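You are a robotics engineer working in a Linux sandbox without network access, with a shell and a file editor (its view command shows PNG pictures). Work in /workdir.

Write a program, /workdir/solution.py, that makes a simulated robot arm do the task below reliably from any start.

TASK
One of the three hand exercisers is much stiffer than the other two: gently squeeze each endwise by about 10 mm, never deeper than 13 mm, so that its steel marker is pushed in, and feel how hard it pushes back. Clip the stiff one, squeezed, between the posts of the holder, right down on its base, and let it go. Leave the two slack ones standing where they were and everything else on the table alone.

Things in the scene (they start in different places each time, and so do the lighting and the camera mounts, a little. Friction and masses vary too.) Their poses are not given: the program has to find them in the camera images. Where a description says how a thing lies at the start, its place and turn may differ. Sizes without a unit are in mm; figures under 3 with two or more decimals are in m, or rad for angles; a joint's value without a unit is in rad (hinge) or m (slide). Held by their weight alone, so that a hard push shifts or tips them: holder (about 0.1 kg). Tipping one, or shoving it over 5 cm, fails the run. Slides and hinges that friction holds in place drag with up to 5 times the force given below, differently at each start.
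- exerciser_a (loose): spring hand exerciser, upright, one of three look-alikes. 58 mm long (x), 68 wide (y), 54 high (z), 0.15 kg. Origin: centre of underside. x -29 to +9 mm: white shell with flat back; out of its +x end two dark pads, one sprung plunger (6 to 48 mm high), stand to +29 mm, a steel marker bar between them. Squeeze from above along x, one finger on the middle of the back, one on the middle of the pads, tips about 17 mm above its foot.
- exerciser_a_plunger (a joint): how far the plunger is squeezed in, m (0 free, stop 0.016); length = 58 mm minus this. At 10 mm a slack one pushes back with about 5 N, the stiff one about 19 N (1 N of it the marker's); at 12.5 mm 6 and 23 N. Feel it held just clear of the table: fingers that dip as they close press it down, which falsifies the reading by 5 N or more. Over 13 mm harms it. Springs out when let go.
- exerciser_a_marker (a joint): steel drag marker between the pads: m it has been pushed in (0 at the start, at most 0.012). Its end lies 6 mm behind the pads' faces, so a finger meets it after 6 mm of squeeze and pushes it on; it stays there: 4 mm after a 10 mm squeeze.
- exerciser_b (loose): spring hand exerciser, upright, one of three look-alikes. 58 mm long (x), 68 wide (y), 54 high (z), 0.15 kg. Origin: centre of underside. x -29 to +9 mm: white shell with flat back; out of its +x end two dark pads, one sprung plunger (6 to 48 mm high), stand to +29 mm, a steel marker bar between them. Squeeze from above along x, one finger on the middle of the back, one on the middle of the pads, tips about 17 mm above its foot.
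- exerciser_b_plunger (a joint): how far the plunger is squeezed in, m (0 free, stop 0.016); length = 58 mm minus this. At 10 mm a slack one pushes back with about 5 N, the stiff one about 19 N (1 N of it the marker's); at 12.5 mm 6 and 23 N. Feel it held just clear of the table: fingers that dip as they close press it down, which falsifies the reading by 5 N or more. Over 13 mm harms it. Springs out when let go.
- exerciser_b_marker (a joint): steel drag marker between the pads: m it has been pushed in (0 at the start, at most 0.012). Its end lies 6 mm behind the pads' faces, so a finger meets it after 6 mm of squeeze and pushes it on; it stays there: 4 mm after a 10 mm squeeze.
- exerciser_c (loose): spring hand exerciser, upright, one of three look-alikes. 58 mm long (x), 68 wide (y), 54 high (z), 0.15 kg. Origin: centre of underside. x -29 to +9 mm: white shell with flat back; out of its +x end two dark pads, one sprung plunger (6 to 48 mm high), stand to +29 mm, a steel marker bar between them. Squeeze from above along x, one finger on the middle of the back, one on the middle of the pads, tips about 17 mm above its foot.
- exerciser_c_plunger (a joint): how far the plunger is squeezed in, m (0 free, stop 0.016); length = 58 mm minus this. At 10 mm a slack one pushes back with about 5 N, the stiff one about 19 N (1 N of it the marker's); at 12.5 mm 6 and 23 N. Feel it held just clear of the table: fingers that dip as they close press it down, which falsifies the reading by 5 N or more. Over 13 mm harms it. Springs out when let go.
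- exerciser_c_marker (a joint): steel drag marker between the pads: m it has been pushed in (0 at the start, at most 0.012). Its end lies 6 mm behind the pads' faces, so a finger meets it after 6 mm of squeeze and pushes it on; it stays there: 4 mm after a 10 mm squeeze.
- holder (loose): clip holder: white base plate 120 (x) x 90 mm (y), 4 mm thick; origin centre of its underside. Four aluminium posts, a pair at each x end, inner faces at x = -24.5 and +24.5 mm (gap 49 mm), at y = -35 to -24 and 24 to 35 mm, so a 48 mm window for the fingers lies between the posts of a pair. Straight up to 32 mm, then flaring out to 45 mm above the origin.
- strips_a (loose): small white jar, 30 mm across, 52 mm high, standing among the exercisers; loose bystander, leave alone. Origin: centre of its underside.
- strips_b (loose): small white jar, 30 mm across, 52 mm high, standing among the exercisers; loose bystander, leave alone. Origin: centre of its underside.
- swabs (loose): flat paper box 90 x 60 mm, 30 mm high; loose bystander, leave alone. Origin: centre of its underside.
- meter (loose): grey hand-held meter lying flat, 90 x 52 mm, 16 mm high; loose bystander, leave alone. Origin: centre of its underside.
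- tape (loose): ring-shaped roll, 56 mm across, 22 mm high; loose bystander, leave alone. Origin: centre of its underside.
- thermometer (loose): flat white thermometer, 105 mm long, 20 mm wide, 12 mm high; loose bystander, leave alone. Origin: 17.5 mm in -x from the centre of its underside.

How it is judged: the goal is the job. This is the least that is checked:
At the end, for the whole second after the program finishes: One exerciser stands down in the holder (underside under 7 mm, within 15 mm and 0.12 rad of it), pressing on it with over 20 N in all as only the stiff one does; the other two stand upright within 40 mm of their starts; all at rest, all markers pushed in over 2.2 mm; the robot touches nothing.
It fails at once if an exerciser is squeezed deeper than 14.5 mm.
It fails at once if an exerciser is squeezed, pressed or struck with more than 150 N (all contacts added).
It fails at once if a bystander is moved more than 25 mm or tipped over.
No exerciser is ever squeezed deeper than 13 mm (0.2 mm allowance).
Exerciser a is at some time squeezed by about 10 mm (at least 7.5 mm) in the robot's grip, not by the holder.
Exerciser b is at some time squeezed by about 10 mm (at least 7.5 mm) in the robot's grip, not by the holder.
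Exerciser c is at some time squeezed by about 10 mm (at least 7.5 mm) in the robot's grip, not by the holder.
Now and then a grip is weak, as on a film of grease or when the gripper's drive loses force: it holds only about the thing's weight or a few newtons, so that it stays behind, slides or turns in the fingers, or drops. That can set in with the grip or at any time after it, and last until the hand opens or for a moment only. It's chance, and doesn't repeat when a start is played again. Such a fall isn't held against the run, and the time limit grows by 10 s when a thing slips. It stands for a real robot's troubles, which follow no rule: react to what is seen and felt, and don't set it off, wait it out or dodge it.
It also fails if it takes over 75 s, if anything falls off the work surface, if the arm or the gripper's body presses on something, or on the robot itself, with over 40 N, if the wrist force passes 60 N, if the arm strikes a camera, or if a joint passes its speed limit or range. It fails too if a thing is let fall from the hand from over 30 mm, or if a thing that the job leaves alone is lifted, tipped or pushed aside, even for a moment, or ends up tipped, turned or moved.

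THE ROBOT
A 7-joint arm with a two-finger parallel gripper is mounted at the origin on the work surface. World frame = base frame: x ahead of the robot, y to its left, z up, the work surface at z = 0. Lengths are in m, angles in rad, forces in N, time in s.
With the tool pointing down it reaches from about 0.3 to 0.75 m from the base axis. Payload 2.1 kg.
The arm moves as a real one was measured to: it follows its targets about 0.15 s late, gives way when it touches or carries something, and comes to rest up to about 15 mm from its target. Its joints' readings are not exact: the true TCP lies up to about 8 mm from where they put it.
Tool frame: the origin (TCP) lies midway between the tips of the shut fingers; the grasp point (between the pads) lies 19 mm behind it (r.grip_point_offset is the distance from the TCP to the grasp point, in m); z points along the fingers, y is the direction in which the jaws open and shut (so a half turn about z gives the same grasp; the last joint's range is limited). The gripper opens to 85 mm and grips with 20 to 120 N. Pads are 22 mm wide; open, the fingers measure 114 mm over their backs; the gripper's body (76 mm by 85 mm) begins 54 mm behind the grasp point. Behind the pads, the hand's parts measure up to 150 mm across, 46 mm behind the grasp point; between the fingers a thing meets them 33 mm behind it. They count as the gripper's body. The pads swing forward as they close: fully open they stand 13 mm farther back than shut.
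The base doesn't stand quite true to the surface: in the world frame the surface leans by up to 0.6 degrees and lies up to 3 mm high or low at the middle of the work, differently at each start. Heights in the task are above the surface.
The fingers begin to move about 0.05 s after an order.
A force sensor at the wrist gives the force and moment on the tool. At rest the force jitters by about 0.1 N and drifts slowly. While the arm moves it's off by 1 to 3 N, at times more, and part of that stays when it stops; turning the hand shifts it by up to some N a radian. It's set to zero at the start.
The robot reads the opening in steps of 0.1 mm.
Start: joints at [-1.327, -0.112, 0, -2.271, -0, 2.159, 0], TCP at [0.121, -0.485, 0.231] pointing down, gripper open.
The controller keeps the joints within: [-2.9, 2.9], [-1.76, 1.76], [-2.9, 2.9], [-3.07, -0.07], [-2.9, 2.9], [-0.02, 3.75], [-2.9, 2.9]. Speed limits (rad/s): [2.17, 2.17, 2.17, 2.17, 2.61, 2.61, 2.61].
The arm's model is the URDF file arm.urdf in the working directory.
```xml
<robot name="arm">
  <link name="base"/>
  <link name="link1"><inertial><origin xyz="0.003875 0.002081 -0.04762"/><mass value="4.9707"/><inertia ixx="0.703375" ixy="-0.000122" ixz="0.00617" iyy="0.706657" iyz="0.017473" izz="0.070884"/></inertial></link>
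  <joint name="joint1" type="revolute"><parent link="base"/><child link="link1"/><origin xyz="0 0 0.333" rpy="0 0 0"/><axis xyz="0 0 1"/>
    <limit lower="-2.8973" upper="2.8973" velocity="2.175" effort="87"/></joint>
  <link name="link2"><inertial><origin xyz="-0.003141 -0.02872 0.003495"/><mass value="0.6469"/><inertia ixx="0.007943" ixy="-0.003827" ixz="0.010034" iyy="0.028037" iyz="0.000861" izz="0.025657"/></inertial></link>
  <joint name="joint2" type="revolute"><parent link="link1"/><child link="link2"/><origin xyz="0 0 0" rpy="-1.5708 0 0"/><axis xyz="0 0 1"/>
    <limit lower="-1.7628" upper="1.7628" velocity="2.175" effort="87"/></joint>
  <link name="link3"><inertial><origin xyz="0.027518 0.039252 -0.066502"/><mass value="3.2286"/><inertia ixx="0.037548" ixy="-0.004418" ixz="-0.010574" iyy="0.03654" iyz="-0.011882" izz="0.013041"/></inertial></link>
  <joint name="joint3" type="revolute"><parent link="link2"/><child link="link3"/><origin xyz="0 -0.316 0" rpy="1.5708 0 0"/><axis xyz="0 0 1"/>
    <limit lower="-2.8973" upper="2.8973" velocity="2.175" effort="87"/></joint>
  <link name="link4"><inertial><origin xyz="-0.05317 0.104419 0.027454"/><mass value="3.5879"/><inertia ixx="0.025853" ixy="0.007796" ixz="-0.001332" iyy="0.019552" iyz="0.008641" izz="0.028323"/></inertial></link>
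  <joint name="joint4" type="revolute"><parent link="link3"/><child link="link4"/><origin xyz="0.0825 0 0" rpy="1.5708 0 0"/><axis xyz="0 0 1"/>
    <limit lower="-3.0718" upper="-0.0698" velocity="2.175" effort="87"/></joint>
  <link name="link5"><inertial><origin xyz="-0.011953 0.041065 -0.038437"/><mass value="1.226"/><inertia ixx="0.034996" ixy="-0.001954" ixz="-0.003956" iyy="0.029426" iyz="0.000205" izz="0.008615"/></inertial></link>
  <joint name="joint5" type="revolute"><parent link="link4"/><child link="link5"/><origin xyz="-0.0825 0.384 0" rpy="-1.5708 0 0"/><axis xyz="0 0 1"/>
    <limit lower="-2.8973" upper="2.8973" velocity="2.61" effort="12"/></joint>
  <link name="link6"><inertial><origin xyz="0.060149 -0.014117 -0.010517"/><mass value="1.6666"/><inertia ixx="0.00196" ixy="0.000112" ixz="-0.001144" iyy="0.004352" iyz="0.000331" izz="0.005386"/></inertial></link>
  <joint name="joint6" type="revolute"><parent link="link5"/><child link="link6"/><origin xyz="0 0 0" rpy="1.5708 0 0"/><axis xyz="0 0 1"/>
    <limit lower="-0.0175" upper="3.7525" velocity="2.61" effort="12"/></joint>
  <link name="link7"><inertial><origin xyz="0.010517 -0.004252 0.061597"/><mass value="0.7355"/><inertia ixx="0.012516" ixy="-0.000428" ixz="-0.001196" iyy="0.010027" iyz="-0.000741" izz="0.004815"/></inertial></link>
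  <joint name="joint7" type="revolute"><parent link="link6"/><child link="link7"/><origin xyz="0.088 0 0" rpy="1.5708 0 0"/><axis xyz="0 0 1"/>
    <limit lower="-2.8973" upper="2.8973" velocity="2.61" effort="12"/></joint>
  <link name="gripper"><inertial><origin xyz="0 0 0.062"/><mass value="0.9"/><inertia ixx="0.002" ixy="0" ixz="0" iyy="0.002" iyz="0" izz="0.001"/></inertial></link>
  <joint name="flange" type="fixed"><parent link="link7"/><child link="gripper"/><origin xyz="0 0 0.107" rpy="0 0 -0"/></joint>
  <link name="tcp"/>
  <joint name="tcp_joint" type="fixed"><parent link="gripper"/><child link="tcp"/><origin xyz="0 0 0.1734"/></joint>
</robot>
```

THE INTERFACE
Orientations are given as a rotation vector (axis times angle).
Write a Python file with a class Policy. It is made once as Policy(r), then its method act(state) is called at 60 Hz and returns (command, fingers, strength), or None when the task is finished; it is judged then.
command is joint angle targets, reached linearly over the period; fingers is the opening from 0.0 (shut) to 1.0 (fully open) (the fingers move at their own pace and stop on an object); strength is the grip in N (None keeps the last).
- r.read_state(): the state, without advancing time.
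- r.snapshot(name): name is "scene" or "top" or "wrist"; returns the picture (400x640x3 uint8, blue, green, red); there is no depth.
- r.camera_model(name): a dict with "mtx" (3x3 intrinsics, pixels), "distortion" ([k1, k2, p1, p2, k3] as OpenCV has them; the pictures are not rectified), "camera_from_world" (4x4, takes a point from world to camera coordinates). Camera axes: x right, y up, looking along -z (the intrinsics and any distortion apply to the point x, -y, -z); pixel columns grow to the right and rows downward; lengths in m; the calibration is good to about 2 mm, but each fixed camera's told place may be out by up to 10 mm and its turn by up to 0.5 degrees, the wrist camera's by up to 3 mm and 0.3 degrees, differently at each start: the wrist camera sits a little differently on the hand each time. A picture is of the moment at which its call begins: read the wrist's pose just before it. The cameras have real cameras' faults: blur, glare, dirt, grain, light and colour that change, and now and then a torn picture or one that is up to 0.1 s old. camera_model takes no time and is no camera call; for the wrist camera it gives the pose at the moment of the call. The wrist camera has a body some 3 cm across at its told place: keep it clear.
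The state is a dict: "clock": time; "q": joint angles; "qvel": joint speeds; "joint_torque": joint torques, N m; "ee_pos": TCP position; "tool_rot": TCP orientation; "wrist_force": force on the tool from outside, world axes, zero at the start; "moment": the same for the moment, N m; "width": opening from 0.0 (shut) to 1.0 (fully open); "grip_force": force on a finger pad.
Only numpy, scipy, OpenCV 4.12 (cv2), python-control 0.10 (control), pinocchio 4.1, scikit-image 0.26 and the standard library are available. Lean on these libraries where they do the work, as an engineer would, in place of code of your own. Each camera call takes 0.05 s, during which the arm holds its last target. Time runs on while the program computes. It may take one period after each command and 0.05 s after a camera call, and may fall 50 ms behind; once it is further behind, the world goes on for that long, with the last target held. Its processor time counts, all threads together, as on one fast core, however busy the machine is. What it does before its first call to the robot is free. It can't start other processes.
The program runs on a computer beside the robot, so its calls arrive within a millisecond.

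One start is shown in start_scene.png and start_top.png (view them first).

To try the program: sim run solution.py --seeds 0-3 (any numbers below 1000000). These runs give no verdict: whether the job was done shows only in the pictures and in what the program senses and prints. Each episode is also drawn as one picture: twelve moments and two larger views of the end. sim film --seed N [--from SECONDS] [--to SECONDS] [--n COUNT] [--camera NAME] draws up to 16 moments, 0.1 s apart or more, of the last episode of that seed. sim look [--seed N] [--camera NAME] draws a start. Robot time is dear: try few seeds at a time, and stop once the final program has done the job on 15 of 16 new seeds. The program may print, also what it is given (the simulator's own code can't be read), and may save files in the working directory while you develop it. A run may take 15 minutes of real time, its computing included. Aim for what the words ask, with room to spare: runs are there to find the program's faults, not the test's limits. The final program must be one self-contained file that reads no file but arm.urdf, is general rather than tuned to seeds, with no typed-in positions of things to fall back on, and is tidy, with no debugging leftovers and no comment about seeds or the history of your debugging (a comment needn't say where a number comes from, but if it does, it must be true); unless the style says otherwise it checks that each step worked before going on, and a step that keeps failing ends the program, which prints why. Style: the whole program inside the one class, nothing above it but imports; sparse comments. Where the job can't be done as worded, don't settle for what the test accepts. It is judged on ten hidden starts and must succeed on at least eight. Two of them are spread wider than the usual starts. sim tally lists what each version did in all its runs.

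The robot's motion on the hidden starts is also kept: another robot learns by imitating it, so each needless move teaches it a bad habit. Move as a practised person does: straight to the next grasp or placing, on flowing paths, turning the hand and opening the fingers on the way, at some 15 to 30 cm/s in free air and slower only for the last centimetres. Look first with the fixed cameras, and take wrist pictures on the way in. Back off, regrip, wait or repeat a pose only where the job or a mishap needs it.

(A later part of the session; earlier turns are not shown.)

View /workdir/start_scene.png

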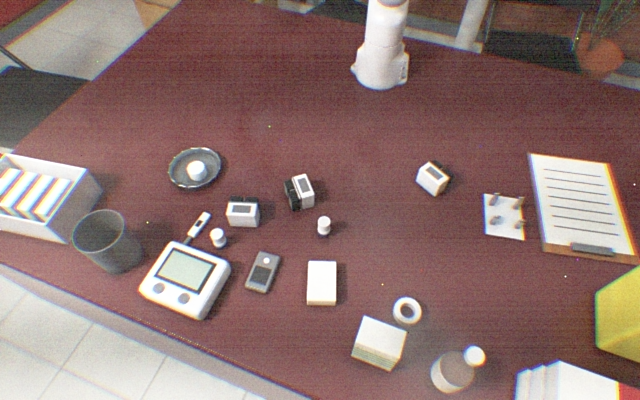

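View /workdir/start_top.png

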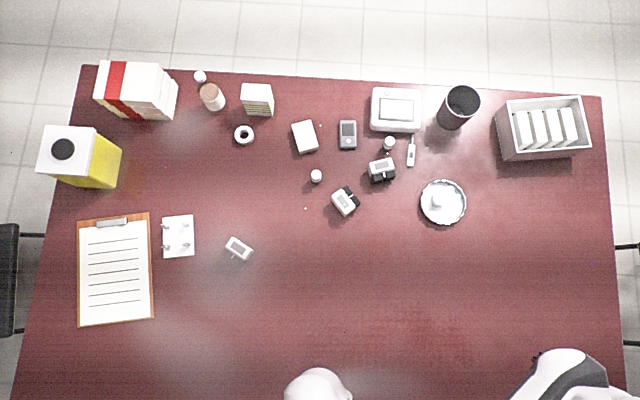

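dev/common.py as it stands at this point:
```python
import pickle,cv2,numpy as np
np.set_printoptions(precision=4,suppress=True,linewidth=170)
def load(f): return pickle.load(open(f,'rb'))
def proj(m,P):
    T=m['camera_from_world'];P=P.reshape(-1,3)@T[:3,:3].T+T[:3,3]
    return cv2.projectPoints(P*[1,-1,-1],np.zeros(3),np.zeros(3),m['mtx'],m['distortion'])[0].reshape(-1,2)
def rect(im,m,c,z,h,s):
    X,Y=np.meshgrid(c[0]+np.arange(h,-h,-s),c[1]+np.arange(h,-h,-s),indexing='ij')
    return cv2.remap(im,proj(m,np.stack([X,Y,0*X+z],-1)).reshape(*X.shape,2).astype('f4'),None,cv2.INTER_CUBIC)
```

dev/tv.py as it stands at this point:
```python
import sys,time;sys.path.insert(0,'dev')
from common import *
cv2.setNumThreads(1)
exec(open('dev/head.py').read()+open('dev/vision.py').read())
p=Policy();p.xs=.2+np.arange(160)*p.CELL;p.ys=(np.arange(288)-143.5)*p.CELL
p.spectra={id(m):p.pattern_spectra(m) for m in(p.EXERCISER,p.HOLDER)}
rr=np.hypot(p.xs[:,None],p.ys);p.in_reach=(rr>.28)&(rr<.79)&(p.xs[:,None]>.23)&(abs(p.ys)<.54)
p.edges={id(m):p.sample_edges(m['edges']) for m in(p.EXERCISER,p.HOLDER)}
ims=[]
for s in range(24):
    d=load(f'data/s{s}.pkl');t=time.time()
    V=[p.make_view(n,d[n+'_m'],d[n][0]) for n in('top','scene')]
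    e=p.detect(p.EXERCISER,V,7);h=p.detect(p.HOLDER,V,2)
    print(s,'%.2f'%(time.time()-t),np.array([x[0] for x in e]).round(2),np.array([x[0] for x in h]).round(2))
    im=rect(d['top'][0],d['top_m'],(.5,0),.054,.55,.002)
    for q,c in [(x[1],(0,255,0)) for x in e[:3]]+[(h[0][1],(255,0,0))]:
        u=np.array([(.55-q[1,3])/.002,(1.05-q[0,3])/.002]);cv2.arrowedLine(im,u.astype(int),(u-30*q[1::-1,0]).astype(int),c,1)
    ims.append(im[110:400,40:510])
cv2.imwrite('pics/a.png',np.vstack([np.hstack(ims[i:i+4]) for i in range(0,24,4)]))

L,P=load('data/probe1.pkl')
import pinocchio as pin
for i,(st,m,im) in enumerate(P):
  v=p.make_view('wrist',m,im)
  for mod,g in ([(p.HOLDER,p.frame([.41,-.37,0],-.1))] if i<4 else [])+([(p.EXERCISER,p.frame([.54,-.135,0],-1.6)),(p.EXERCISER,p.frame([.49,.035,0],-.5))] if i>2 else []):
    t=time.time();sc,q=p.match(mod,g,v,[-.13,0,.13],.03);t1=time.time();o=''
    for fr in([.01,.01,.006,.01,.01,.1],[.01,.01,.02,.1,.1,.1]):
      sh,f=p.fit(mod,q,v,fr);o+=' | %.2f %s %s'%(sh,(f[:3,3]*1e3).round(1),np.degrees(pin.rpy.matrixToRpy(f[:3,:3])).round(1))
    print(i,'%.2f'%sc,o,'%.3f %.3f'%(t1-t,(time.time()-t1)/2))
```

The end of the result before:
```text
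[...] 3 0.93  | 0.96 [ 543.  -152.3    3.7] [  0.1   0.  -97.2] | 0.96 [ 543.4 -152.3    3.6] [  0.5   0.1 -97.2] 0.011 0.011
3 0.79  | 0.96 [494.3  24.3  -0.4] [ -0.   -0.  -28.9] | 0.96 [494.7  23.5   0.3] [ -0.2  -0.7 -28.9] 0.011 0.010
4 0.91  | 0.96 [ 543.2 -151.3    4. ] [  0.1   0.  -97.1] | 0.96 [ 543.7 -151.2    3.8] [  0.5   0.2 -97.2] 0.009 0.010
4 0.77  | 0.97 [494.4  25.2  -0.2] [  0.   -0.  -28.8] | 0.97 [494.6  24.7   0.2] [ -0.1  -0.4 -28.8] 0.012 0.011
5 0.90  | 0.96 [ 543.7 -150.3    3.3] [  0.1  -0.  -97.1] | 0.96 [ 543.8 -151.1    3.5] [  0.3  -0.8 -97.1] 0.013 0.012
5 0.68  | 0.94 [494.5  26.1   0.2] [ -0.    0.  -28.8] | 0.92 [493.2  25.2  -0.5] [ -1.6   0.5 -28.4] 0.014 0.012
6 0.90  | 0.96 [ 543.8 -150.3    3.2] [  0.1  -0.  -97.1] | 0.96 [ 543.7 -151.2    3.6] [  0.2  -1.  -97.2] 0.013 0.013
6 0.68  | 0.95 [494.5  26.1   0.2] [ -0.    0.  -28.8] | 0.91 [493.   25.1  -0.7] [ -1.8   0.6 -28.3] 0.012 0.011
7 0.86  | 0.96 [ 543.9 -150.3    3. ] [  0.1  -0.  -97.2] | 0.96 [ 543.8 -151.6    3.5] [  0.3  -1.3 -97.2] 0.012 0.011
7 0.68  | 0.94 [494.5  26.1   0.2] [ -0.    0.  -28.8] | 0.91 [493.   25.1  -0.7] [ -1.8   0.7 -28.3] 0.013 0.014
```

```bash
cd /workdir; cat > dev/motion.py <<'E'

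    # ---------------------------------------------------------------- motion

    def act(self, state):
        self.state = state
        try:
            next(self.job)
        except StopIteration:
            return None
        except self.Failure as failure:
            print("Stopped:", failure)
            return None
        return self.servo(), float(np.clip(self.opening / self.STROKE, 0, 1)), self.STRENGTH

    @property
    def now(self):
        return self.state["clock"]

    @property
    def hand(self):
        return pin.SE3(pin.exp3(np.array(self.state["tool_rot"])), np.array(self.state["ee_pos"])).homogeneous

    @property
    def goal(self):
        return self.origin + sum(step for _, _, step in self.moves)

    def plan(self, time):
        """Planned x, y, z, yaw and their first two derivatives: a sum of overlapping minimum-jerk moves."""
        plan = np.array([self.origin, np.zeros(4), np.zeros(4)])
        for start, span, step in self.moves:
            u = min(max((time - start) / span, 0), 1)
            plan += np.outer([u ** 3 * (10 - 15 * u + 6 * u * u), 30 * (u - u * u) ** 2 / span,
                              60 * u * (1 - u) * (1 - 2 * u) / span ** 2], step)
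        return plan

    def move(self, step, span, after=0.0):
        """Adds a move to those under way and returns the time at which it ends."""
        self.origin = self.origin + sum(s for start, length, s in self.moves if start + length < self.now)
        self.moves = [m for m in self.moves if m[0] + m[1] >= self.now]
        self.moves.append((self.now + self.LAG + after, span, np.array(step, float)))
        return self.now + self.LAG + after + span

    def move_z(self, height, span, after=0.0):
        return self.move([0, 0, height - self.goal[2], 0], span, after)

    def move_level(self, target, span, after=0.0):
        return self.move((target - self.goal) * [1, 1, 0, 1], span, after)

    def halt(self):
        self.origin, self.moves = self.plan(self.now)[0], []
        self.origin[2] = self.state["ee_pos"][2]

    def until(self, time):
        while self.now < time:
            yield

    def jacobian(self, q, link):
        return pin.computeFrameJacobian(self.arm, self.data, q, self.arm.getFrameId(link), pin.LOCAL_WORLD_ALIGNED)

    def pose_error(self, target, pose):
        turn = pin.rpy.rpyToMatrix(np.pi, 0, target[3]) @ pose[:3, :3].T
        return np.r_[target[:3] - pose[:3, 3], pin.log3(turn)]

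    def servo(self):
        """Joint targets that make the soft, late and sticky arm follow the plan."""
        def twist(rate):
            return np.r_[rate[:3], 0, 0, rate[3]]
        target, speed, acceleration = self.plan(self.now + self.LAG + self.lead)
        for _ in range(2):
            jacobian = self.jacobian(self.q, "tcp")
            pose = pin.updateFramePlacement(self.arm, self.data, self.arm.getFrameId("tcp")).homogeneous
            inverse = np.insert(np.linalg.inv(np.delete(jacobian, 2, 1)), 2, 0, 0)
            self.q = self.q + inverse @ self.pose_error(target, pose)
        rate = inverse @ twist(speed)
        flange = self.jacobian(self.q, "gripper")
        stiffness = np.diag(self.JOINT_STIFFNESS) + flange.T * self.HAND_STIFFNESS @ flange
        damping = np.diag(self.JOINT_DAMPING) + flange.T * self.HAND_DAMPING @ flange
        torque = pin.rnea(self.arm, self.data, self.q, rate, inverse @ twist(acceleration))
        torque = torque + damping @ rate + self.FRICTION * np.tanh(rate / 0.01) + self.SAG

        target, speed, _ = self.plan(self.now)
        self.error = self.pose_error(target, self.hand)
        ahead = self.error + self.TD * (twist(speed) - jacobian @ self.state["qvel"])
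        gain = np.array([1, 1, 0 if self.yielding else 1, 1, 1, 1])
        spread = np.linalg.pinv(jacobian)
        limits = np.repeat([0.004, 0.02], 3)
        self.trim = np.clip(self.trim + spread @ (gain * np.clip(self.error, -limits, limits)) * self.KI / 60, -0.06, 0.06)
        command = self.q + np.linalg.solve(stiffness, torque) + self.trim + self.KP * spread @ (gain * ahead)
        return np.clip(command, self.arm.lowerPositionLimit + 0.02, self.arm.upperPositionLimit - 0.02)
E
cat >> dev/head.py <<'E'

    # The arm's servo, fitted to its joint torques.
    LAG = 0.09
    JOINT_STIFFNESS = np.array([40, 30, 50, 25, 35, 25, 10.0])
    JOINT_DAMPING = np.array([4, 6, 5, 5, 3, 2, 1.0])
    HAND_STIFFNESS = np.repeat([750.0, 15], 3)
    HAND_DAMPING = np.repeat([37.0, 2], 3)
    FRICTION = np.array([0.9, 1.0, 0, 0.8, 0, 0.8, 0.45])
    SAG = np.array([0, -1.1, 0, 0.8, 0, 0, 0])
    KP, TD, KI = 0.6, 0.12, 4.0
    STROKE = 0.085
    STRENGTH = 40.0
E
cat > dev/tm.py <<'E'
import sys;sys.path.insert(0,'dev')
from common import *
exec(open('dev/head.py').read()+open('dev/motion.py').read())
def sim(kp,td,ki,delay=.072,fs=1,bs=1,verbose=0):
    p=Policy();p.KP,p.TD,p.KI=kp,td,ki
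    m=pin.buildModelFromUrdf('arm.urdf');m.gravity.setZero();d=m.createData();p.arm=m;p.data=m.createData()
    q=np.array([-1.327,-.112,0,-2.271,0,2.159,0]);v=np.zeros(7);p.q=q.copy();p.trim=np.zeros(7);p.lead=0;p.yielding=False;p.moves=[];p.opening=.08
    f=m.getFrameId('tcp');fl=m.getFrameId('gripper');pin.framesForwardKinematics(m,d,q);p.origin=np.r_[d.oMf[f].translation,-1.327]
    res=[]
    def job():
        for g in ([.54,-.13,0,-.1],[.45,.1,0,1.],[.62,.25,0,-.2]):
            e=p.move_level(np.array(g),2.,.3);p.move_z(.1,.7 if p.goal[2]<.1 else 1.8);yield from p.until(e-.3)
            p.move([.006,-.004,0,.05],.5);e=p.move_z(.014,1.1);yield from p.until(e-.5);a=p.error.copy();yield from p.until(e);res.append(np.r_[a,p.error])
            yield from p.until(e+.3);e=p.move_z(.02,.5);yield from p.until(e+.1);b=p.error.copy();e=p.move_z(.015,.4);yield from p.until(e+.1);res.append(np.r_[b,p.error])
    p.job=job();T=[0];C=[q.copy()];t=0;h=1/480;fr=np.array([1.1,1.1,.7,.87,.8,.92,.5])*fs;b=np.array([0,-1.2,0,.85,0,0,0])*bs;E=[];lam=np.zeros(7)
    while 1:
        pin.framesForwardKinematics(m,d,q);M=d.oMf[f]
        o=p.act(dict(clock=t,q=q,qvel=v+np.random.randn(7)*.0007,ee_pos=M.translation.copy(),tool_rot=pin.log3(M.rotation)))
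        if o is None: break
        E.append(p.error);T.append(t+1/60);C.append(o[0])
        J=pin.computeFrameJacobian(m,d,q,fl,pin.LOCAL_WORLD_ALIGNED);K=np.diag(p.JOINT_STIFFNESS)+J.T*p.HAND_STIFFNESS@J;D=np.diag(p.JOINT_DAMPING)+J.T*p.HAND_DAMPING@J
        Mm=pin.crba(m,d,q);Mm=np.triu(Mm)+np.triu(Mm,1).T+np.diag([.12,.15,.15,.1,.05,.05,.04]);Mi=np.linalg.inv(Mm+h*D);Ca=np.array(C[-12:]);Ta=T[-12:];nl=pin.nle(m,d,q,v)
        for k in range(8):
            qc=np.array([np.interp(t-delay,Ta,c) for c in Ca.T]);w=v+h*Mi@(K@(qc-q)-D@v-b-nl+lam)
            for _ in range(3):
                for j in range(7):
                    n=min(max(lam[j]-w[j]/(h*Mi[j,j]),-fr[j]),fr[j]);w=w+h*Mi[:,j]*(n-lam[j]);lam[j]=n
            v=w;q=q+h*v;t+=h
    E=np.array(E)*1e3;res=np.array(res)*1e3
    if verbose: print(res.round(1))
    r=res.reshape(-1,6)
    return np.r_[np.sqrt((E[:,:3]**2).sum(1).mean()),abs(E[:,:3]).max(),abs(r[:,:2]).max(),abs(r[:,2]).max(),abs(r[:,3:]).max()].round(1)
for g in [(0,.1,0),(0,.1,3),(.5,.1,3),(.6,.15,4),(1,.12,4),(1,.18,5),(1.5,.15,6),(1,.15,8)]:
    print(g,sim(*g),sim(*g,delay=.1,fs=1.3,bs=0),sim(*g,delay=.05,fs=.7,bs=1.5))
E
OMP_NUM_THREADS=1 python3 dev/tm.py
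```

```text
(0, 0.1, 0) [1.4 4.2 1.2 0.5 2.9] [ 6.4 15.2  3.2  8.3  7.9] [ 4.5 10.5  1.3  5.6  5.1]
(0, 0.1, 3) [1.6 4.1 1.3 0.8 6.2] [ 5.1 10.4  3.4  4.9 13. ] [3.4 8.9 4.5 2.1 7.5]
(0.5, 0.1, 3) [0.8 1.7 1.  0.3 3.4] [3.3 7.9 3.2 2.6 8.9] [2.2 4.9 1.9 1.5 7.9]
(0.6, 0.15, 4) [0.7 1.6 1.  0.3 3.2] [ 2.9  6.8  2.2  2.5 11.1] [1.9 4.2 0.9 1.2 6.5]
(1, 0.12, 4) [1.1 3.6 1.9 2.4 6.9] [nan nan nan nan nan] [1.8 4.8 2.  1.3 6. ]
(1, 0.18, 5) [nan nan nan nan nan] [nan nan nan nan nan] [ 452.8 1195.2  440.3  873.9 1407. ]
(1.5, 0.15, 6) [nan nan nan nan nan] [nan nan nan nan nan] [nan nan nan nan nan]
(1, 0.15, 8) [nan nan nan nan nan] [nan nan nan nan nan] [ 144.5  330.2  172.   179.8 1389.7]
```

```bash
cd /workdir; sed -i 's/KP, TD, KI = .*/KP, TD, KI = 0.45, 0.1, 3.0/' dev/head.py
cat >> dev/head.py <<'E'

    OPEN, SQUEEZED, CLIPPING = 0.076, 0.048, 0.047
    GRIP_HEIGHT = 0.0145
    CRUISE = 0.092
    STIFF_FORCE = 12.0
    TRIES = 4

    def __init__(self, r):
        cv2.setNumThreads(1)
        self.r = r
        self.arm = pin.buildModelFromUrdf("arm.urdf")
        self.arm.gravity.setZero()
        self.data = self.arm.createData()
        self.xs, self.ys = 0.2 + np.arange(160) * self.CELL, (np.arange(288) - 143.5) * self.CELL
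        radius = np.hypot(self.xs[:, None], self.ys)
        self.in_reach = (radius > 0.28) & (radius < 0.8) & (self.xs[:, None] > 0.22) & (abs(self.ys) < 0.55)
        self.spectra = {id(m): self.pattern_spectra(m) for m in (self.EXERCISER, self.HOLDER)}
        self.edges = {id(m): self.sample_edges(m["edges"]) for m in (self.EXERCISER, self.HOLDER)}
        self.state = r.read_state()
        self.q = np.array(self.state["q"])
        self.origin, self.moves = np.r_[self.state["ee_pos"], self.heading(self.hand)], []
        self.trim, self.error = np.zeros(7), np.zeros(6)
        self.lead, self.yielding = 0.0, False
        self.opening = self.STROKE
        self.held = None
        self.job = self.run()
E
cat > dev/task.py <<'E'

    # ---------------------------------------------------------------- the job

    def run(self):
        exercisers = self.survey()
        start = self.state["ee_pos"]
        order = min(itertools.permutations(exercisers), key=lambda poses: np.linalg.norm(
            np.diff([start] + [pose[:3, 3] for pose in poses], axis=0), axis=1).sum())
        for pose in order:
            yield from self.grasp(pose)
            force = yield from self.feel(pose)
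            print(f"Exerciser at {pose[:2, 3].round(3)} pushes back with {force:.1f} N")
            if force > self.STIFF_FORCE:
                yield from self.clip()
            else:
                yield from self.set_down()
        yield from self.until(self.move_z(self.CRUISE, 0.8))

    def survey(self):
        for _ in range(self.TRIES):
            views = [self.make_view(name, self.r.camera_model(name), self.r.snapshot(name)) for name in ("top", "scene")]
            exercisers = self.detect(self.EXERCISER, views, 7)[:3]
            holders = self.detect(self.HOLDER, views, 2)
            self.state = self.r.read_state()
            if len(exercisers) == 3 and exercisers[2][0] > 0.6 and holders:
                self.holder = holders[0][1]
                return [pose for _, pose in exercisers]
        raise self.Failure("three exercisers and the holder were not found")

    @property
    def width(self):
        return self.state["width"] * self.STROKE

    def look(self):
        self.lead = 0.025
        yield
        self.lead = 0.0
        self.state = self.r.read_state()
        hand, camera = self.hand, self.r.camera_model("wrist")
        view = self.make_view("wrist", camera, self.r.snapshot("wrist"))
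        self.state = self.r.read_state()
        return dict(view, hand=hand)

    def cover(self, view, held):
        """Mask of what the fingers, and an exerciser in them, hide from the wrist camera."""
        half, back = 500 * self.width, 13 * (self.width / self.STROKE) ** 2.5
        boxes = [(view["hand"], (-13, 13), (s * (half - 1), s * (half + 11)), (-back + 1, -50)) for s in (-1, 1)]
        boxes += [(view["hand"], (-21, 21), (s * half, s * (half + 32)), (-back - 36, -75)) for s in (-1, 1)]
        boxes += [(view["hand"], (-38, 38), (-45, 45), (-72, -80))]
        if held is not None:
            boxes += [(view["hand"] @ held, (-31, 2 * half - 27), (-36, 36), (-1, 55))]
        mask = np.zeros(view["picture"].shape[:2], np.uint8)
        for pose, *spans in boxes:
            pixels = self.project(view, self.apply(pose, np.array(list(itertools.product(*spans))) / 1000))
            cv2.fillConvexPoly(mask, cv2.convexHull(pixels.astype(np.int32)), 1)
        return cv2.dilate(mask, np.ones((7, 7), np.uint8))

    def sight(self, model, guess, view, search):
        """Pose of a standing thing in a wrist picture, or None."""
        hidden = self.cover(view, self.held)
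        starts = [guess]
        if search:
            options = [self.match(model, guess, view, [-0.13, 0, 0.13], 0.033)]
            if model is self.EXERCISER:
                options.append(self.match(model, self.reverse(guess), view, [0], 0.033))
            starts = [max(options, key=lambda m: m[0])[1]]
        share, pose = self.fit(model, starts[0], view, [0.01, 0.01, 0.006, 0.008, 0.008, 0.1], hidden=hidden)
        return self.frame(pose[:3, 3], self.heading(pose)) if share > 0.6 else None

    def sight_held(self, view):
        share, pose = self.fit(self.EXERCISER, view["hand"] @ self.held, view, [0.01, 0.01, 0.01, 0.05, 0.003, 0.03],
                               reaches=(10, 5, 2.5, 2), hidden=self.cover(view, None))
        return np.linalg.inv(view["hand"]) @ pose if share > 0.6 else None

    def station(self, pose, yaw):
        """Hand x, y, z, yaw that grips a standing exerciser, or seats the held one in the holder."""
        if self.held is None:
            centre, turn = np.array([0, 0, self.GRIP_HEIGHT]), np.pi / 2
        else:
            centre = self.apply(self.held, np.array([self.CLIPPING / 2 - 0.029, 0, 0]))
            turn = self.heading(self.held)
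        wanted = self.heading(pose) + turn
        yaw = wanted + np.pi * np.round((yaw - wanted) / np.pi)
        if self.held is not None:
            centre = [0, 0, self.HOLDER["top"]] - pin.rpy.rpyToMatrix(np.pi, 0, yaw) @ centre
        return np.r_[pose[:3, 3] + centre, yaw]

    def travel(self, pose):
        """Starts the flight to above a thing, turning the hand the short way that the wrist allows."""
        target = self.station(pose, self.goal[3])
        wrist = np.arctan2(target[1], target[0]) - target[3]
        if abs(wrist) > 2.3:
            target[3] += np.pi * np.sign(wrist)
        step = target - self.goal
        span = max(0.55 + np.linalg.norm(step[:2]) / 0.22, 0.5 + abs(step[3]) / 1.3)
        rise = self.CRUISE - self.goal[2]
        if rise > 0.02:
            self.move_z(self.CRUISE, 0.75)
            return self.move_level(target, span, 0.32 if self.held is None else 0.42)
        self.move_z(self.CRUISE, span)
        return self.move_level(target, span)

    def home_in(self, model, pose, arrival):
        """Steers by wrist pictures until two in a row agree; pose is updated in place."""
        while self.now < arrival - 0.5 or np.linalg.norm(self.goal[:2] - self.state["ee_pos"][:2]) > 0.05:
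            yield
        previous = None
        while self.now < arrival + 2.0:
            view = yield from self.look()
            seen = self.sight(model, pose, view, previous is None)
            if seen is not None:
                pose[:] = seen
                target = self.station(pose, self.goal[3])
                self.move_level(target, 0.35 + 12 * np.linalg.norm((target - self.goal)[:2]))
                if previous is not None and np.linalg.norm((seen - previous)[:3, 3]) < 0.004:
                    return True
            previous = seen
            yield from self.until(self.now + 0.1)
        return False

    def grasp(self, pose):
        self.opening = self.OPEN
        if not (yield from self.home_in(self.EXERCISER, pose, self.travel(pose))):
            raise self.Failure("not seen")
        end = self.move_z(self.station(pose, 0)[2], 1.0)
        for before in (0.7, 0.4):
            yield from self.until(end - before)
            seen = self.sight(self.EXERCISER, pose, (yield from self.look()), False)
            if seen is not None and np.linalg.norm((seen - pose)[:3, 3]) < 0.005:
                pose[:] = seen
                self.move(self.station(pose, self.goal[3]) - self.goal, 0.35)
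        yield from self.until(end - 0.1)

    def fingers(self, opening, speed):
        while self.opening != opening:
            step = speed / 60
            self.opening = opening if abs(opening - self.opening) < step else self.opening + np.copysign(step, opening - self.opening)
            yield

    def feel(self, pose):
        self.rest_height = self.goal[2]
        yield from self.fingers(0.062, 0.07)
        end = self.move_z(self.rest_height + 0.007, 0.6, 0.15)
        yield from self.fingers(self.SQUEEZED, 0.028)
        yield from self.until(end - 0.1)
        forces = []
        for _ in range(8):
            forces.append(self.state["grip_force"])
            yield
        view = yield from self.look()
        side = np.sign(view["hand"][:3, 1] @ pose[:3, 0])
        self.held = self.frame([0, side * (0.029 - self.width / 2), self.GRIP_HEIGHT + 0.001], side * np.pi / 2) @ np.diag([1, -1, -1, 1])
        self.held = self.sight_held(view)
        return float(np.median(forces))

    def set_down(self):
        yield from self.until(self.move_z(self.rest_height + 0.001, 0.45) - 0.05)
        yield from self.release()

    def release(self):
        yield from self.fingers(0.060, 0.04)
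        self.held, self.opening = None, self.OPEN
        yield from self.until(self.now + 0.05)
        self.yielding = False

    def clip(self):
        self.opening = self.CLIPPING
        arrival = self.travel(self.holder)
        while self.now < arrival - 0.9:
            yield from self.until(self.now + 0.3)
            self.sight_held((yield from self.look()))
        if not (yield from self.home_in(self.HOLDER, self.holder, arrival)):
            raise self.Failure("holder not seen")
        seat = self.station(self.holder, 0)[2]
        end = self.move_z(seat + 0.046, 0.7)
        for before in (0.4, 0.15):
            yield from self.until(end - before)
            view = yield from self.look()
            self.held = self.sight_held(view)
            seen = self.sight(self.HOLDER, self.holder, view, False)
            if seen is not None:
                self.holder = seen
                self.move_level(self.station(seen, self.goal[3]), 0.3)
        seat = self.station(self.holder, 0)[2]
        self.move_z(seat + 0.004, 1.1)
        end = self.move_z(seat - 0.009, 1.0, 0.7)
        base = self.state["wrist_force"][2]
        while self.now < end + 0.3 and self.state["wrist_force"][2] - base < 5:
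            yield
        print("contact", self.now, self.state["ee_pos"][2] - seat, self.state["wrist_force"][2] - base, self.error)
        self.yielding = True
        self.halt()
        yield from self.release()
        self.sight(self.EXERCISER, self.holder, (yield from self.look()), False)
E
cat > dev/wrap.py <<'E'


import pickle, time, os
Base = Policy
class Policy(Base):
    def __init__(s, r):
        s.L, s.P, s.N = [], [], []
        super().__init__(r)
    def make_view(s, name, camera, picture):
        s.P.append((dict(s.state), camera, picture, name)); return super().make_view(name, camera, picture)
    def fit(s, model, pose, view, *a, **k):
        sh, p = super().fit(model, pose, view, *a, **k)
        s.N.append((len(s.P) - 1, 'E' if model is s.EXERCISER else 'H', a[0], sh, pose.copy(), p.copy(), view.get('hand'), k.get('hidden')))
        return sh, p
    def act(s, st):
        t = time.process_time()
        try: o = super().act(st)
        except Exception:
            import traceback; print(traceback.format_exc()); o = None
        if o is None:
            for n in ('wrist', 'scene'): s.P.append((dict(s.state), s.r.camera_model(n), s.r.snapshot(n), n))
            f = 'data/r%d_%d.pkl' % (time.time() * 1000 % 1e9, os.getpid()); pickle.dump((s.L, s.P, s.N), open(f, 'wb')); print(f)
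        else: s.L.append(dict(s.state, qc=o[0], wc=o[1], err=s.error.copy(), plan=s.plan(s.now)[0], trim=s.trim.copy(), cpu=time.process_time() - t))
        return o
E
cat > dev/go.sh <<'E'
cd /workdir; cat dev/head.py dev/task.py dev/motion.py dev/vision.py > solution.py; cat solution.py dev/wrap.py > dev/dbg.py
sim run dev/dbg.py --seeds $1 | tee dev/last.log
python3 - <<'P'
import re,os
for b in re.split(r'(?m)^(?=seed \d+: )',open('dev/last.log').read()):
    m=re.match(r'seed (\d+):.*?(data/r\S+)',b,re.S)
    if m: os.rename(m[2],f'data/run{m[1]}.pkl')
P
E
cat > dev/show.py <<'E'
import sys;sys.path.insert(0,'dev');sys.path.insert(0,'.')
from common import *
import pinocchio as pin
from solution import Policy as Po
L,P,N=load(f'data/run{sys.argv[1]}.pkl');mode=sys.argv[2];a,b=(map(float,sys.argv[3:5]) if len(sys.argv)>3 else (0,99));st=int(sys.argv[5]) if len(sys.argv)>5 else 6
if 'l' in mode:
  for l in [l for l in L if a<=l['clock']<=b][::st]: print('%.2f'%l['clock'],(l['plan']*1e3).round(0),(l['err']*1e3).round(1),'w %.1f %.1f g %.1f'%(l['wc']*85,l['width']*85,l['grip_force']),l['wrist_force'].round(1))
if 'f' in mode:
  ims={}
  for i,k,fr,sh,p0,p,h,hid in N:
    t=P[i][0]['clock']
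    if not a<=t<=b: continue
    inh=fr[4]<.005;q=np.linalg.inv(h)@p if inh else p
    print('%.2f'%t,k,'held' if inh else '    ','%.2f'%sh,(q[:3,3]*1e3).round(1),np.degrees(pin.rpy.matrixToRpy(q[:3,:3])).round(1),'hand',(h[:3,3]*1e3).round(0))
    im=ims.setdefault(i,P[i][2].copy())
    for u in proj(P[i][1],Po.apply(p,Po.sample_edges((Po.EXERCISER if k=='E' else Po.HOLDER)['edges'])[0])): 
      if abs(u).max()<2000: cv2.circle(im,u.round().astype(int),0,(0,255,0),-1)
    if hid is not None: cv2.drawContours(im,cv2.findContours(hid,0,1)[0],-1,(255,100,0),1)
    cv2.putText(im,'%.2f'%t,(175,140),0,.5,(255,255,255))
  ims=[i[120:400,170:500] for i in ims.values()][:30];ims+=[0*ims[0]]*(-len(ims)%6)
  cv2.imwrite('pics/a.png',np.vstack([np.hstack(ims[i:i+6]) for i in range(0,len(ims),6)]))
print('cpu',np.sort([l['cpu'] for l in L])[::-1][:8],np.median([l['cpu'] for l in L]))
E
bash dev/go.sh 1; python3 dev/show.py 1 lf 0 99 9
```

View /workdir/pics/a.png

```text
seed 1: ran (16.1 s, 0.08 s of it while the program computed)
  peaks (forces smoothed over 0.04 s; joint_speed as a share of its limit): {'wrist_N': 2.84, 'joint_speed': 0.43}
  printed:
    Exerciser at [ 0.544 -0.15 ] pushes back with 5.0 N
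    Exerciser at [0.496 0.028] pushes back with 6.0 N
    Exerciser at [0.659 0.066] pushes back with 18.2 N
    Traceback (most recent call last):
      File "/workdir/dev/dbg.py", line 561, in act
        try: o = super().act(st)
                 ~~~~~~~~~~~^^^^
      File "/workdir/dev/dbg.py", line 273, in act
        next(self.job)
        ~~~~^^^^^^^^^^
      File "/workdir/dev/dbg.py", line 86, in run
        yield from self.clip()
      File "/workdir/dev/dbg.py", line 243, in clip
        self.sight_held((yield from self.look()))
        ~~~~~~~~~~~~~~~^^^^^^^^^^^^^^^^^^^^^^^^^^
      File "/workdir/dev/dbg.py", line 143, in sight_held
        share, pose = self.fit(self.EXERCISER, view["hand"] @ self.held, view, [0.01, 0.01, 0.01, 0.05, 0.003, 0.03],
                                               ~~~~~~~~~~~~~^~~~~~~~~~~
    ValueError: matmul: Input operand 1 does not have enough dimensions (has 0, gufunc core with signature (n?,k),(k,m?)->(n?,m?) requires 1)
    
    data/r215949733_10211.pkl
seed 1 drawn, picture: /workdir/pics/film_26_1.png
1 run
0.18 [  121.  -485.   230. -1327.] [ 0.   0.  -0.  -1.8 -0.4  0. ] w 76.0 85.0 g 0.0 [0.  0.1 0.1]
0.33 [  121.  -485.   230. -1327.] [ 0.   0.  -0.  -1.8 -0.5  0.1] w 76.0 76.1 g 0.0 [ 0.  -0.1 -0.1]
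0.48 [  122.  -484.   230. -1323.] [ 0.5  0.3  0.1 -2.7 -0.7  1.7] w 76.0 76.0 g 0.0 [-0.2  0.2  0.3]
0.63 [  127.  -480.   228. -1311.] [ 0.   0.4  0.4 -1.3 -0.3  0.1] w 76.0 76.0 g 0.0 [-0.5  0.  -0.6]
0.78 [  136.  -473.   225. -1284.] [ 0.2  0.2  0.1 -0.6 -0.2 -1.2] w 76.0 76.0 g 0.0 [-0.3  0.1 -0.6]
0.93 [  151.  -460.   220. -1241.] [ 0.2 -0.1 -0.  -0.1 -0.  -1.6] w 76.0 76.0 g 0.0 [-1.2  0.2 -0.3]
1.08 [  172.  -443.   214. -1182.] [ 0.1 -0.2 -0.1  0.3  0.1 -1.5] w 76.0 76.0 g 0.0 [-1.2  0.4  0.8]
1.23 [  199.  -421.   205. -1107.] [ 0.2 -0.3 -0.2  0.8  0.4 -1.2] w 76.0 76.0 g 0.0 [-0.3  0.9  0.2]
1.38 [  230.  -395.   195. -1018.] [ 0.3 -0.5 -0.5  1.3  0.8 -0.2] w 76.0 76.0 g 0.0 [2.  1.7 1.1]
1.53 [ 266. -366.  183. -918.] [ 0.3 -0.6 -0.6  1.6  1.2 -0.6] w 76.0 76.0 g 0.0 [0.  2.1 0.5]
1.68 [ 304. -335.  171. -811.] [ 0.4 -0.6 -0.9  1.9  1.7 -2.1] w 76.0 76.0 g 0.0 [0.4 1.9 0.1]
1.83 [ 343. -303.  158. -701.] [ 0.5 -0.7 -0.6  1.7  1.9 -2.7] w 76.0 76.0 g 0.0 [1.5 3.  2.6]
1.98 [ 381. -271.  145. -592.] [ 0.3 -0.6 -0.4  1.1  1.6 -0.5] w 76.0 76.0 g 0.0 [0.9 2.8 0.5]
2.13 [ 418. -241.  133. -488.] [-0.  -0.4 -0.   0.3  0.5  0.1] w 76.0 76.0 g 0.0 [-0.1  5.5 -0.6]
2.28 [ 452. -213.  122. -393.] [-0.2 -0.1  0.5 -0.2 -0.5  0.3] w 76.0 76.0 g 0.0 [3.4 4.3 1.4]
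2.43 [ 481. -190.  113. -311.] [-0.3  0.   0.7 -0.5 -1.2  0.4] w 76.0 76.0 g 0.0 [ 1.1  2.6 -0.2]
2.58 [ 505. -170.  105. -243.] [-0.2  0.1  0.7 -0.6 -1.9  0.5] w 76.0 76.0 g 0.0 [ 2.4  5.7 -0.4]
2.73 [ 523. -155.   99. -192.] [-0.3  0.1  0.7 -0.3 -1.1  0.6] w 76.0 76.0 g 0.0 [1.5 4.1 0.6]
2.93 [ 538. -143.   94. -150.] [-0.6  0.2  0.7  0.2  0.6  0.6] w 76.0 76.0 g 0.0 [1.1 4.5 0.6]
3.13 [ 544. -140.   92. -133.] [-0.6  0.5  0.5  0.5  2.1  1.4] w 76.0 76.0 g 0.0 [1.3 5.1 0.5]
3.28 [ 544. -146.   91. -130.] [-0.1  0.3  0.4  0.3  1.   1.1] w 76.0 76.0 g 0.0 [2.  4.9 0.2]
3.43 [ 543. -151.   82. -127.] [ 0.7  0.3 -0.3 -0.6 -2.   0.3] w 76.0 76.0 g 0.0 [1.7 4.  1.3]
3.63 [ 543. -151.   58. -127.] [ 0.4  0.3  0.1 -0.6 -2.2  0.4] w 76.0 76.0 g 0.0 [ 2.1  4.3 -1.2]
3.83 [ 544. -151.   32. -126.] [ 0.4  0.6  0.2 -0.2 -0.5  1.4] w 76.0 76.0 g 0.0 [ 1.2  4.7 -1.1]
3.98 [ 544. -150.   20. -125.] [-0.1  0.6  0.3 -0.  -0.1  1.5] w 76.0 76.0 g 0.0 [ 1.1  4.9 -0.8]
4.13 [ 544. -150.   17. -125.] [-0.   0.1  0.3 -0.2 -0.8  0.1] w 70.2 75.2 g 0.0 [ 1.7  4.8 -0.5]
4.28 [ 544. -150.   17. -124.] [ 0.  -0.3  0.2 -0.2 -0.8 -0.9] w 61.5 64.8 g 0.0 [ 1.5  4.5 -0.4]
4.43 [ 544. -150.   17. -124.] [ 0.  -0.3  0.2 -0.2 -0.8 -0.9] w 57.3 59.4 g 0.0 [ 1.3  4.3 -0.1]
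4.58 [ 544. -150.   17. -124.] [-0.2 -0.3 -0.1 -0.1 -0.3 -0.9] w 53.1 55.2 g 1.8 [1.6 5.1 1.4]
4.73 [ 544. -150.   18. -124.] [-0.7 -0.1  0.5  0.4  1.4 -0.9] w 48.9 51.1 g 4.1 [ 1.5  4.6 -1. ]
4.88 [ 544. -150.   21. -124.] [-0.8 -0.1  2.3  0.3  1.2 -0.9] w 48.0 48.1 g 5.0 [ 1.4  4.1 -1.4]
5.03 [ 544. -150.   23. -124.] [-1.1 -0.   1.4  0.4  1.5 -0.9] w 48.0 48.1 g 5.0 [ 1.3  4.3 -0.8]
5.23 [ 544. -150.   24. -124.] [-1.4  0.1  0.9  0.7  2.6 -0.9] w 48.0 48.1 g 5.0 [ 1.3  4.9 -1.4]
5.38 [ 544. -150.   24. -124.] [-1.4  0.1  0.7  0.7  2.6 -0.9] w 48.0 48.1 g 5.0 [ 1.3  4.6 -1.2]
5.53 [ 544. -150.   21. -124.] [-0.9 -0.1 -0.8  0.3  1.  -0.9] w 48.0 48.1 g 5.0 [ 1.9  4.7 -0.5]
5.68 [ 544. -150.   18. -124.] [ 0.6 -0.5 -1.  -1.1 -3.8 -0.9] w 48.0 48.1 g 5.0 [ 1.4  4.8 -1.7]
5.83 [ 544. -150.   18. -124.] [ 1.  -0.6 -0.8 -1.4 -4.9 -0.9] w 52.7 49.7 g 3.4 [ 1.2  4.5 -1.1]
5.98 [ 544. -150.   18. -124.] [ 1.  -0.6 -0.8 -1.4 -4.9 -0.9] w 58.7 55.7 g 1.3 [ 0.9  4.4 -1.1]
6.13 [ 544. -150.   18. -124.] [ 1.  -0.6 -0.8 -1.4 -4.9 -0.9] w 76.0 65.7 g 0.0 [1.4 4.7 0.1]
6.28 [ 544. -150.   19. -124.] [ 0.2 -0.4 -0.3 -0.7 -2.5 -0.9] w 76.0 76.0 g 0.0 [ 1.2  4.6 -1.3]
6.43 [ 544. -150.   35. -124.] [-1.6  0.2  1.4  1.5  5.5 -0.9] w 76.0 76.0 g 0.0 [ 2.3  5.6 -0.8]
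6.58 [ 544. -149.   61. -122.] [-1.4  0.4  0.6  1.1  4.1  1.3] w 76.0 76.0 g 0.0 [1.1 4.3 1. ]
6.73 [ 543. -143.   84.  -82.] [ 0.4  1.  -0.8  0.4  1.5  3.6] w 76.0 76.0 g 0.0 [1.2 1.9 2.3]
6.88 [ 538. -126.   92.   27.] [ 1.2  0.  -0.4 -0.1 -0.4  1.6] w 76.0 76.0 g 0.0 [2.1 4.4 0. ]
7.03 [530. -97.  92. 203.] [ 0.8  0.3  0.1 -0.2 -1.1 -0.8] w 76.0 76.0 g 0.0 [1.6 5.3 0.1]
7.18 [521. -62.  92. 422.] [ 0.7  0.2  0.3 -0.2 -1.6 -2.5] w 76.0 76.0 g 0.0 [-1.1  7.2 -1.5]
7.33 [511. -26.  92. 649.] [ 0.7 -0.1 -0.3 -0.  -0.8 -3.1] w 76.0 76.0 g 0.0 [-1.4  6.6  0.9]
7.53 [500.  13.  92. 895.] [ 0.7 -0.2 -0.4  0.  -0.5 -2.9] w 76.0 76.0 g 0.0 [-1.9  7.  -0.4]
7.73 [ 495.   32.   92. 1027.] [ 0.6  0.1 -0.1  0.1 -1.4  0.8] w 76.0 76.0 g 0.0 [-2.3  8.1  1.1]
7.88 [ 495.   30.   91. 1058.] [ 0.5  0.1 -0.5  0.1 -1.2  2.5] w 76.0 76.0 g 0.0 [-1.8  7.7  0.4]
8.03 [ 496.   27.   82. 1066.] [ 0.5  0.4 -0.9  0.  -0.6  2.6] w 76.0 76.0 g 0.0 [-2.4  7.7  0.9]
8.23 [ 496.   27.   58. 1066.] [ 0.7  0.4 -0.2 -0.   0.5  2.8] w 76.0 76.0 g 0.0 [-2.2  8.6 -0.6]
8.43 [ 495.   27.   31. 1071.] [ 0.6  0.6 -0.2 -0.1  1.3  2.2] w 76.0 76.0 g 0.0 [-1.9  7.8 -0.4]
8.58 [ 495.   27.   20. 1073.] [-0.3  0.6  0.2 -0.   0.9  2.3] w 76.0 76.0 g 0.0 [-1.9  7.9 -0.9]
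8.73 [ 496.   28.   17. 1072.] [-0.   0.   0.5  0.  -0.3 -0.7] w 70.2 75.2 g 0.0 [-1.9  7.4 -0.6]
8.88 [ 496.   28.   17. 1072.] [-0.  -0.3  0.5  0.  -0.2 -2.1] w 61.5 64.8 g 0.0 [-2.1  7.6  0.2]
9.03 [ 496.   28.   17. 1072.] [-0.  -0.3  0.5  0.  -0.2 -2.1] w 57.3 59.4 g 0.0 [-1.8  7.4  0. ]
9.18 [ 496.   28.   17. 1072.] [-0.3 -0.3  0.1 -0.   0.7 -2.1] w 53.1 55.2 g 1.7 [-2.1  7.5  0. ]
9.33 [ 496.   28.   18. 1072.] [-0.4 -0.3  0.8 -0.   0.8 -2.1] w 48.9 51.1 g 5.1 [-2.   7.6 -1.6]
9.48 [ 496.   28.   22. 1072.] [-0.4 -0.3  1.9  0.   0.2 -2.1] w 48.0 48.1 g 6.0 [-2.   7.6 -1.9]
9.63 [ 496.   28.   24. 1072.] [-0.6 -0.3  0.9  0.   0.1 -2.1] w 48.0 48.1 g 6.0 [-2.2  7.6 -1.5]
9.83 [ 496.   28.   24. 1072.] [-0.9 -0.4  0.6 -0.1  1.  -2.1] w 48.0 48.1 g 6.0 [-2.   7.6 -1.5]
9.98 [ 496.   28.   24. 1072.] [-0.9 -0.3  0.5 -0.1  1.  -2.1] w 48.0 48.1 g 6.0 [-2.1  7.8 -1.5]
10.13 [ 496.   28.   21. 1072.] [-0.  -0.3 -0.7  0.1 -1.7 -2.1] w 48.0 48.1 g 6.0 [-1.7  7.4 -1.1]
10.28 [ 496.   28.   18. 1072.] [ 0.7 -0.3 -0.9  0.2 -3.5 -2.1] w 48.0 48.1 g 6.0 [-1.4  7.1 -1.8]
10.43 [ 496.   28.   18. 1072.] [ 0.9 -0.2 -0.5  0.2 -4.  -2.1] w 52.7 49.7 g 3.5 [-1.9  7.5 -1.2]
10.58 [ 496.   28.   18. 1072.] [ 0.9 -0.2 -0.5  0.2 -4.  -2.1] w 58.7 55.7 g 1.3 [-1.9  7.5 -1.6]
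10.73 [ 496.   28.   18. 1072.] [ 0.9 -0.1 -0.5  0.3 -4.  -1.9] w 76.0 65.7 g 0.0 [-1.7  7.4  0.2]
10.88 [ 496.   28.   19. 1072.] [ 0.2 -0.1 -0.5  0.2 -1.7 -1.8] w 76.0 76.0 g 0.0 [-1.9  7.3 -1. ]
11.03 [ 496.   28.   32. 1072.] [-1.7 -0.2  0.8 -0.3  6.7 -1.8] w 76.0 76.0 g 0.0 [-2.7  7.  -0.4]
11.18 [ 496.   28.   58. 1072.] [-1.3 -0.1  0.7 -0.2  5.3 -0.2] w 76.0 76.0 g 0.0 [-2.7  7.8  0.5]
11.33 [ 502.   30.   82. 1062.] [ 0.6  0.9 -1.6 -0.2  3.9  5.6] w 76.0 76.0 g 0.0 [-3.2  8.7  1.4]
11.48 [ 518.   35.   92. 1032.] [ 1.5  0.6 -2.4 -0.2  4.5  5.5] w 76.0 76.0 g 0.0 [-2.9  7.4  0.2]
11.63 [546.  44.  92. 983.] [ 1.   0.2 -1.4 -0.3  4.3  4.5] w 76.0 76.0 g 0.0 [-3.7  6.8  0. ]
11.78 [580.  54.  92. 923.] [ 0.1  0.2 -0.  -0.1  2.2  3.8] w 76.0 76.0 g 0.0 [-0.2  7.8 -0.5]
11.93 [613.  64.  92. 864.] [-0.3  0.   0.5  0.1  0.6  2.9] w 76.0 76.0 g 0.0 [-0.   6.9  1.3]
12.18 [649.  75.  92. 801.] [-0.5  0.2  1.1  0.3 -1.   1.6] w 76.0 76.0 g 0.0 [-0.6  8.3  0.3]
12.33 [657.  71.  92. 804.] [-0.7  0.2  1.2  0.3 -0.7  3. ] w 76.0 76.0 g 0.0 [-0.1  6.7  0.3]
12.48 [659.  65.  86. 820.] [ 0.3  0.4  0.4  0.6 -3.9  0.2] w 76.0 76.0 g 0.0 [-1.7  7.1  1.3]
12.68 [659.  64.  64. 824.] [ 0.6  0.5  0.2  0.4 -2.5  0. ] w 76.0 76.0 g 0.0 [-1.5  6.9  1.2]
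12.83 [659.  64.  43. 822.] [ 0.2  0.5  0.1  0.3 -0.9 -1.1] w 76.0 76.0 g 0.0 [-0.3  7.3  0.2]
13.03 [659.  64.  21. 817.] [ 0.3  0.8  0.4  0.2 -0.2 -1.2] w 76.0 76.0 g 0.0 [-1.3  7.2  0.2]
13.18 [659.  65.  16. 819.] [ 0.1  0.4  0.1  0.2 -0.1 -0.5] w 73.7 76.0 g 0.0 [-1.   7.4 -0.1]
13.33 [659.  65.  16. 822.] [ 0.3 -0.4  0.1  0.2 -0.1  0.1] w 63.2 68.4 g 0.0 [-0.8  7.8  0.2]
13.48 [659.  66.  16. 822.] [ 0.3 -0.4  0.1  0.2 -0.2  0.2] w 58.7 60.8 g 0.0 [-1.1  7.   0.2]
13.63 [659.  66.  16. 822.] [ 0.1 -0.4 -0.1  0.2  0.4  0.2] w 54.5 56.7 g 4.8 [-1.7  7.6  1.9]
13.78 [659.  66.  16. 822.] [-0.6 -0.5 -0.3  0.   2.1  0.2] w 50.3 52.6 g 10.4 [-1.2  7.5  0.3]
13.93 [659.  66.  19. 822.] [-0.5 -0.5  1.6  0.   1.6  0.2] w 48.0 48.5 g 17.9 [-1.   7.7 -1.7]
14.08 [659.  66.  22. 822.] [-0.5 -0.5  2.7  0.1  1.3  0.2] w 48.0 48.4 g 18.2 [-0.7  7.5 -1.6]
14.23 [659.  66.  23. 822.] [-1.1 -0.5  1.7 -0.1  3.2  0.2] w 48.0 48.4 g 18.2 [-0.7  7.4 -1.2]
14.43 [659.  66.  23. 822.] [-1.1 -0.5  1.6 -0.1  3.2  0.2] w 47.0 47.3 g 19.6 [-0.9  7.4 -1.9]
14.58 [659.  66.  27. 822.] [-0.4 -0.5  0.8  0.3 -0.5  0.2] w 47.0 47.3 g 19.6 [-1.6  8.1 -3.2]
2.85 E      0.96 [ 543.3 -151.1    3. ] [  0.1  -0.  -97.5] hand [ 533. -147.   95.]
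3.02 E      0.96 [ 543.3 -151.1    3.7] [  0.   -0.  -97.3] hand [ 542. -140.   93.]
3.48 E      0.95 [ 543.7 -150.5    2.6] [ -0.   -0.  -97.2] hand [ 543. -151.   78.]
3.78 E      0.91 [ 544.5 -149.6    2.1] [  0.   -0.  -97.1] hand [ 543. -151.   38.]
5.18 E held 0.34 [-2.9  5.5 10.7] [-179.8    0.    89.7] hand [ 546. -150.   23.]
7.45 E      0.95 [495.8  26.6   1.3] [  0.   -0.  -29.1] hand [504.  -1.  92.]
7.62 E      0.96 [495.6  26.6   2.3] [  0.   -0.  -28.9] hand [497.  25.  92.]
8.08 E      0.97 [495.4  27.2   2.2] [ -0.    0.  -28.5] hand [495.  26.  78.]
8.38 E      0.93 [495.6  28.3   2.3] [ -0.    0.  -28.6] hand [495.  26.  38.]
9.78 E held 0.38 [-5.1  5.8  6.9] [-179.6    0.    89.8] hand [496.  29.  23.]
11.95 E      0.90 [658.9  64.3   0.7] [ -0.    0.  -42.8] hand [616.  65.  91.]
12.12 E      0.96 [659.1  63.9   1.1] [  0.   -0.  -42.8] hand [643.  73.  91.]
12.58 E      0.96 [658.8  64.3   0.7] [ -0.   -0.  -43.2] hand [659.  63.  77.]
12.88 E      0.95 [659.   65.5   1.1] [ -0.   -0.  -42.9] hand [659.  63.  36.]
14.28 E held 0.38 [-5.9  5.4  5.4] [-179.6    0.    89.8] hand [660.  66.  21.]
cpu [0.3226 0.0395 0.031  0.03   0.027  0.027  0.0257 0.0247] 0.0
```

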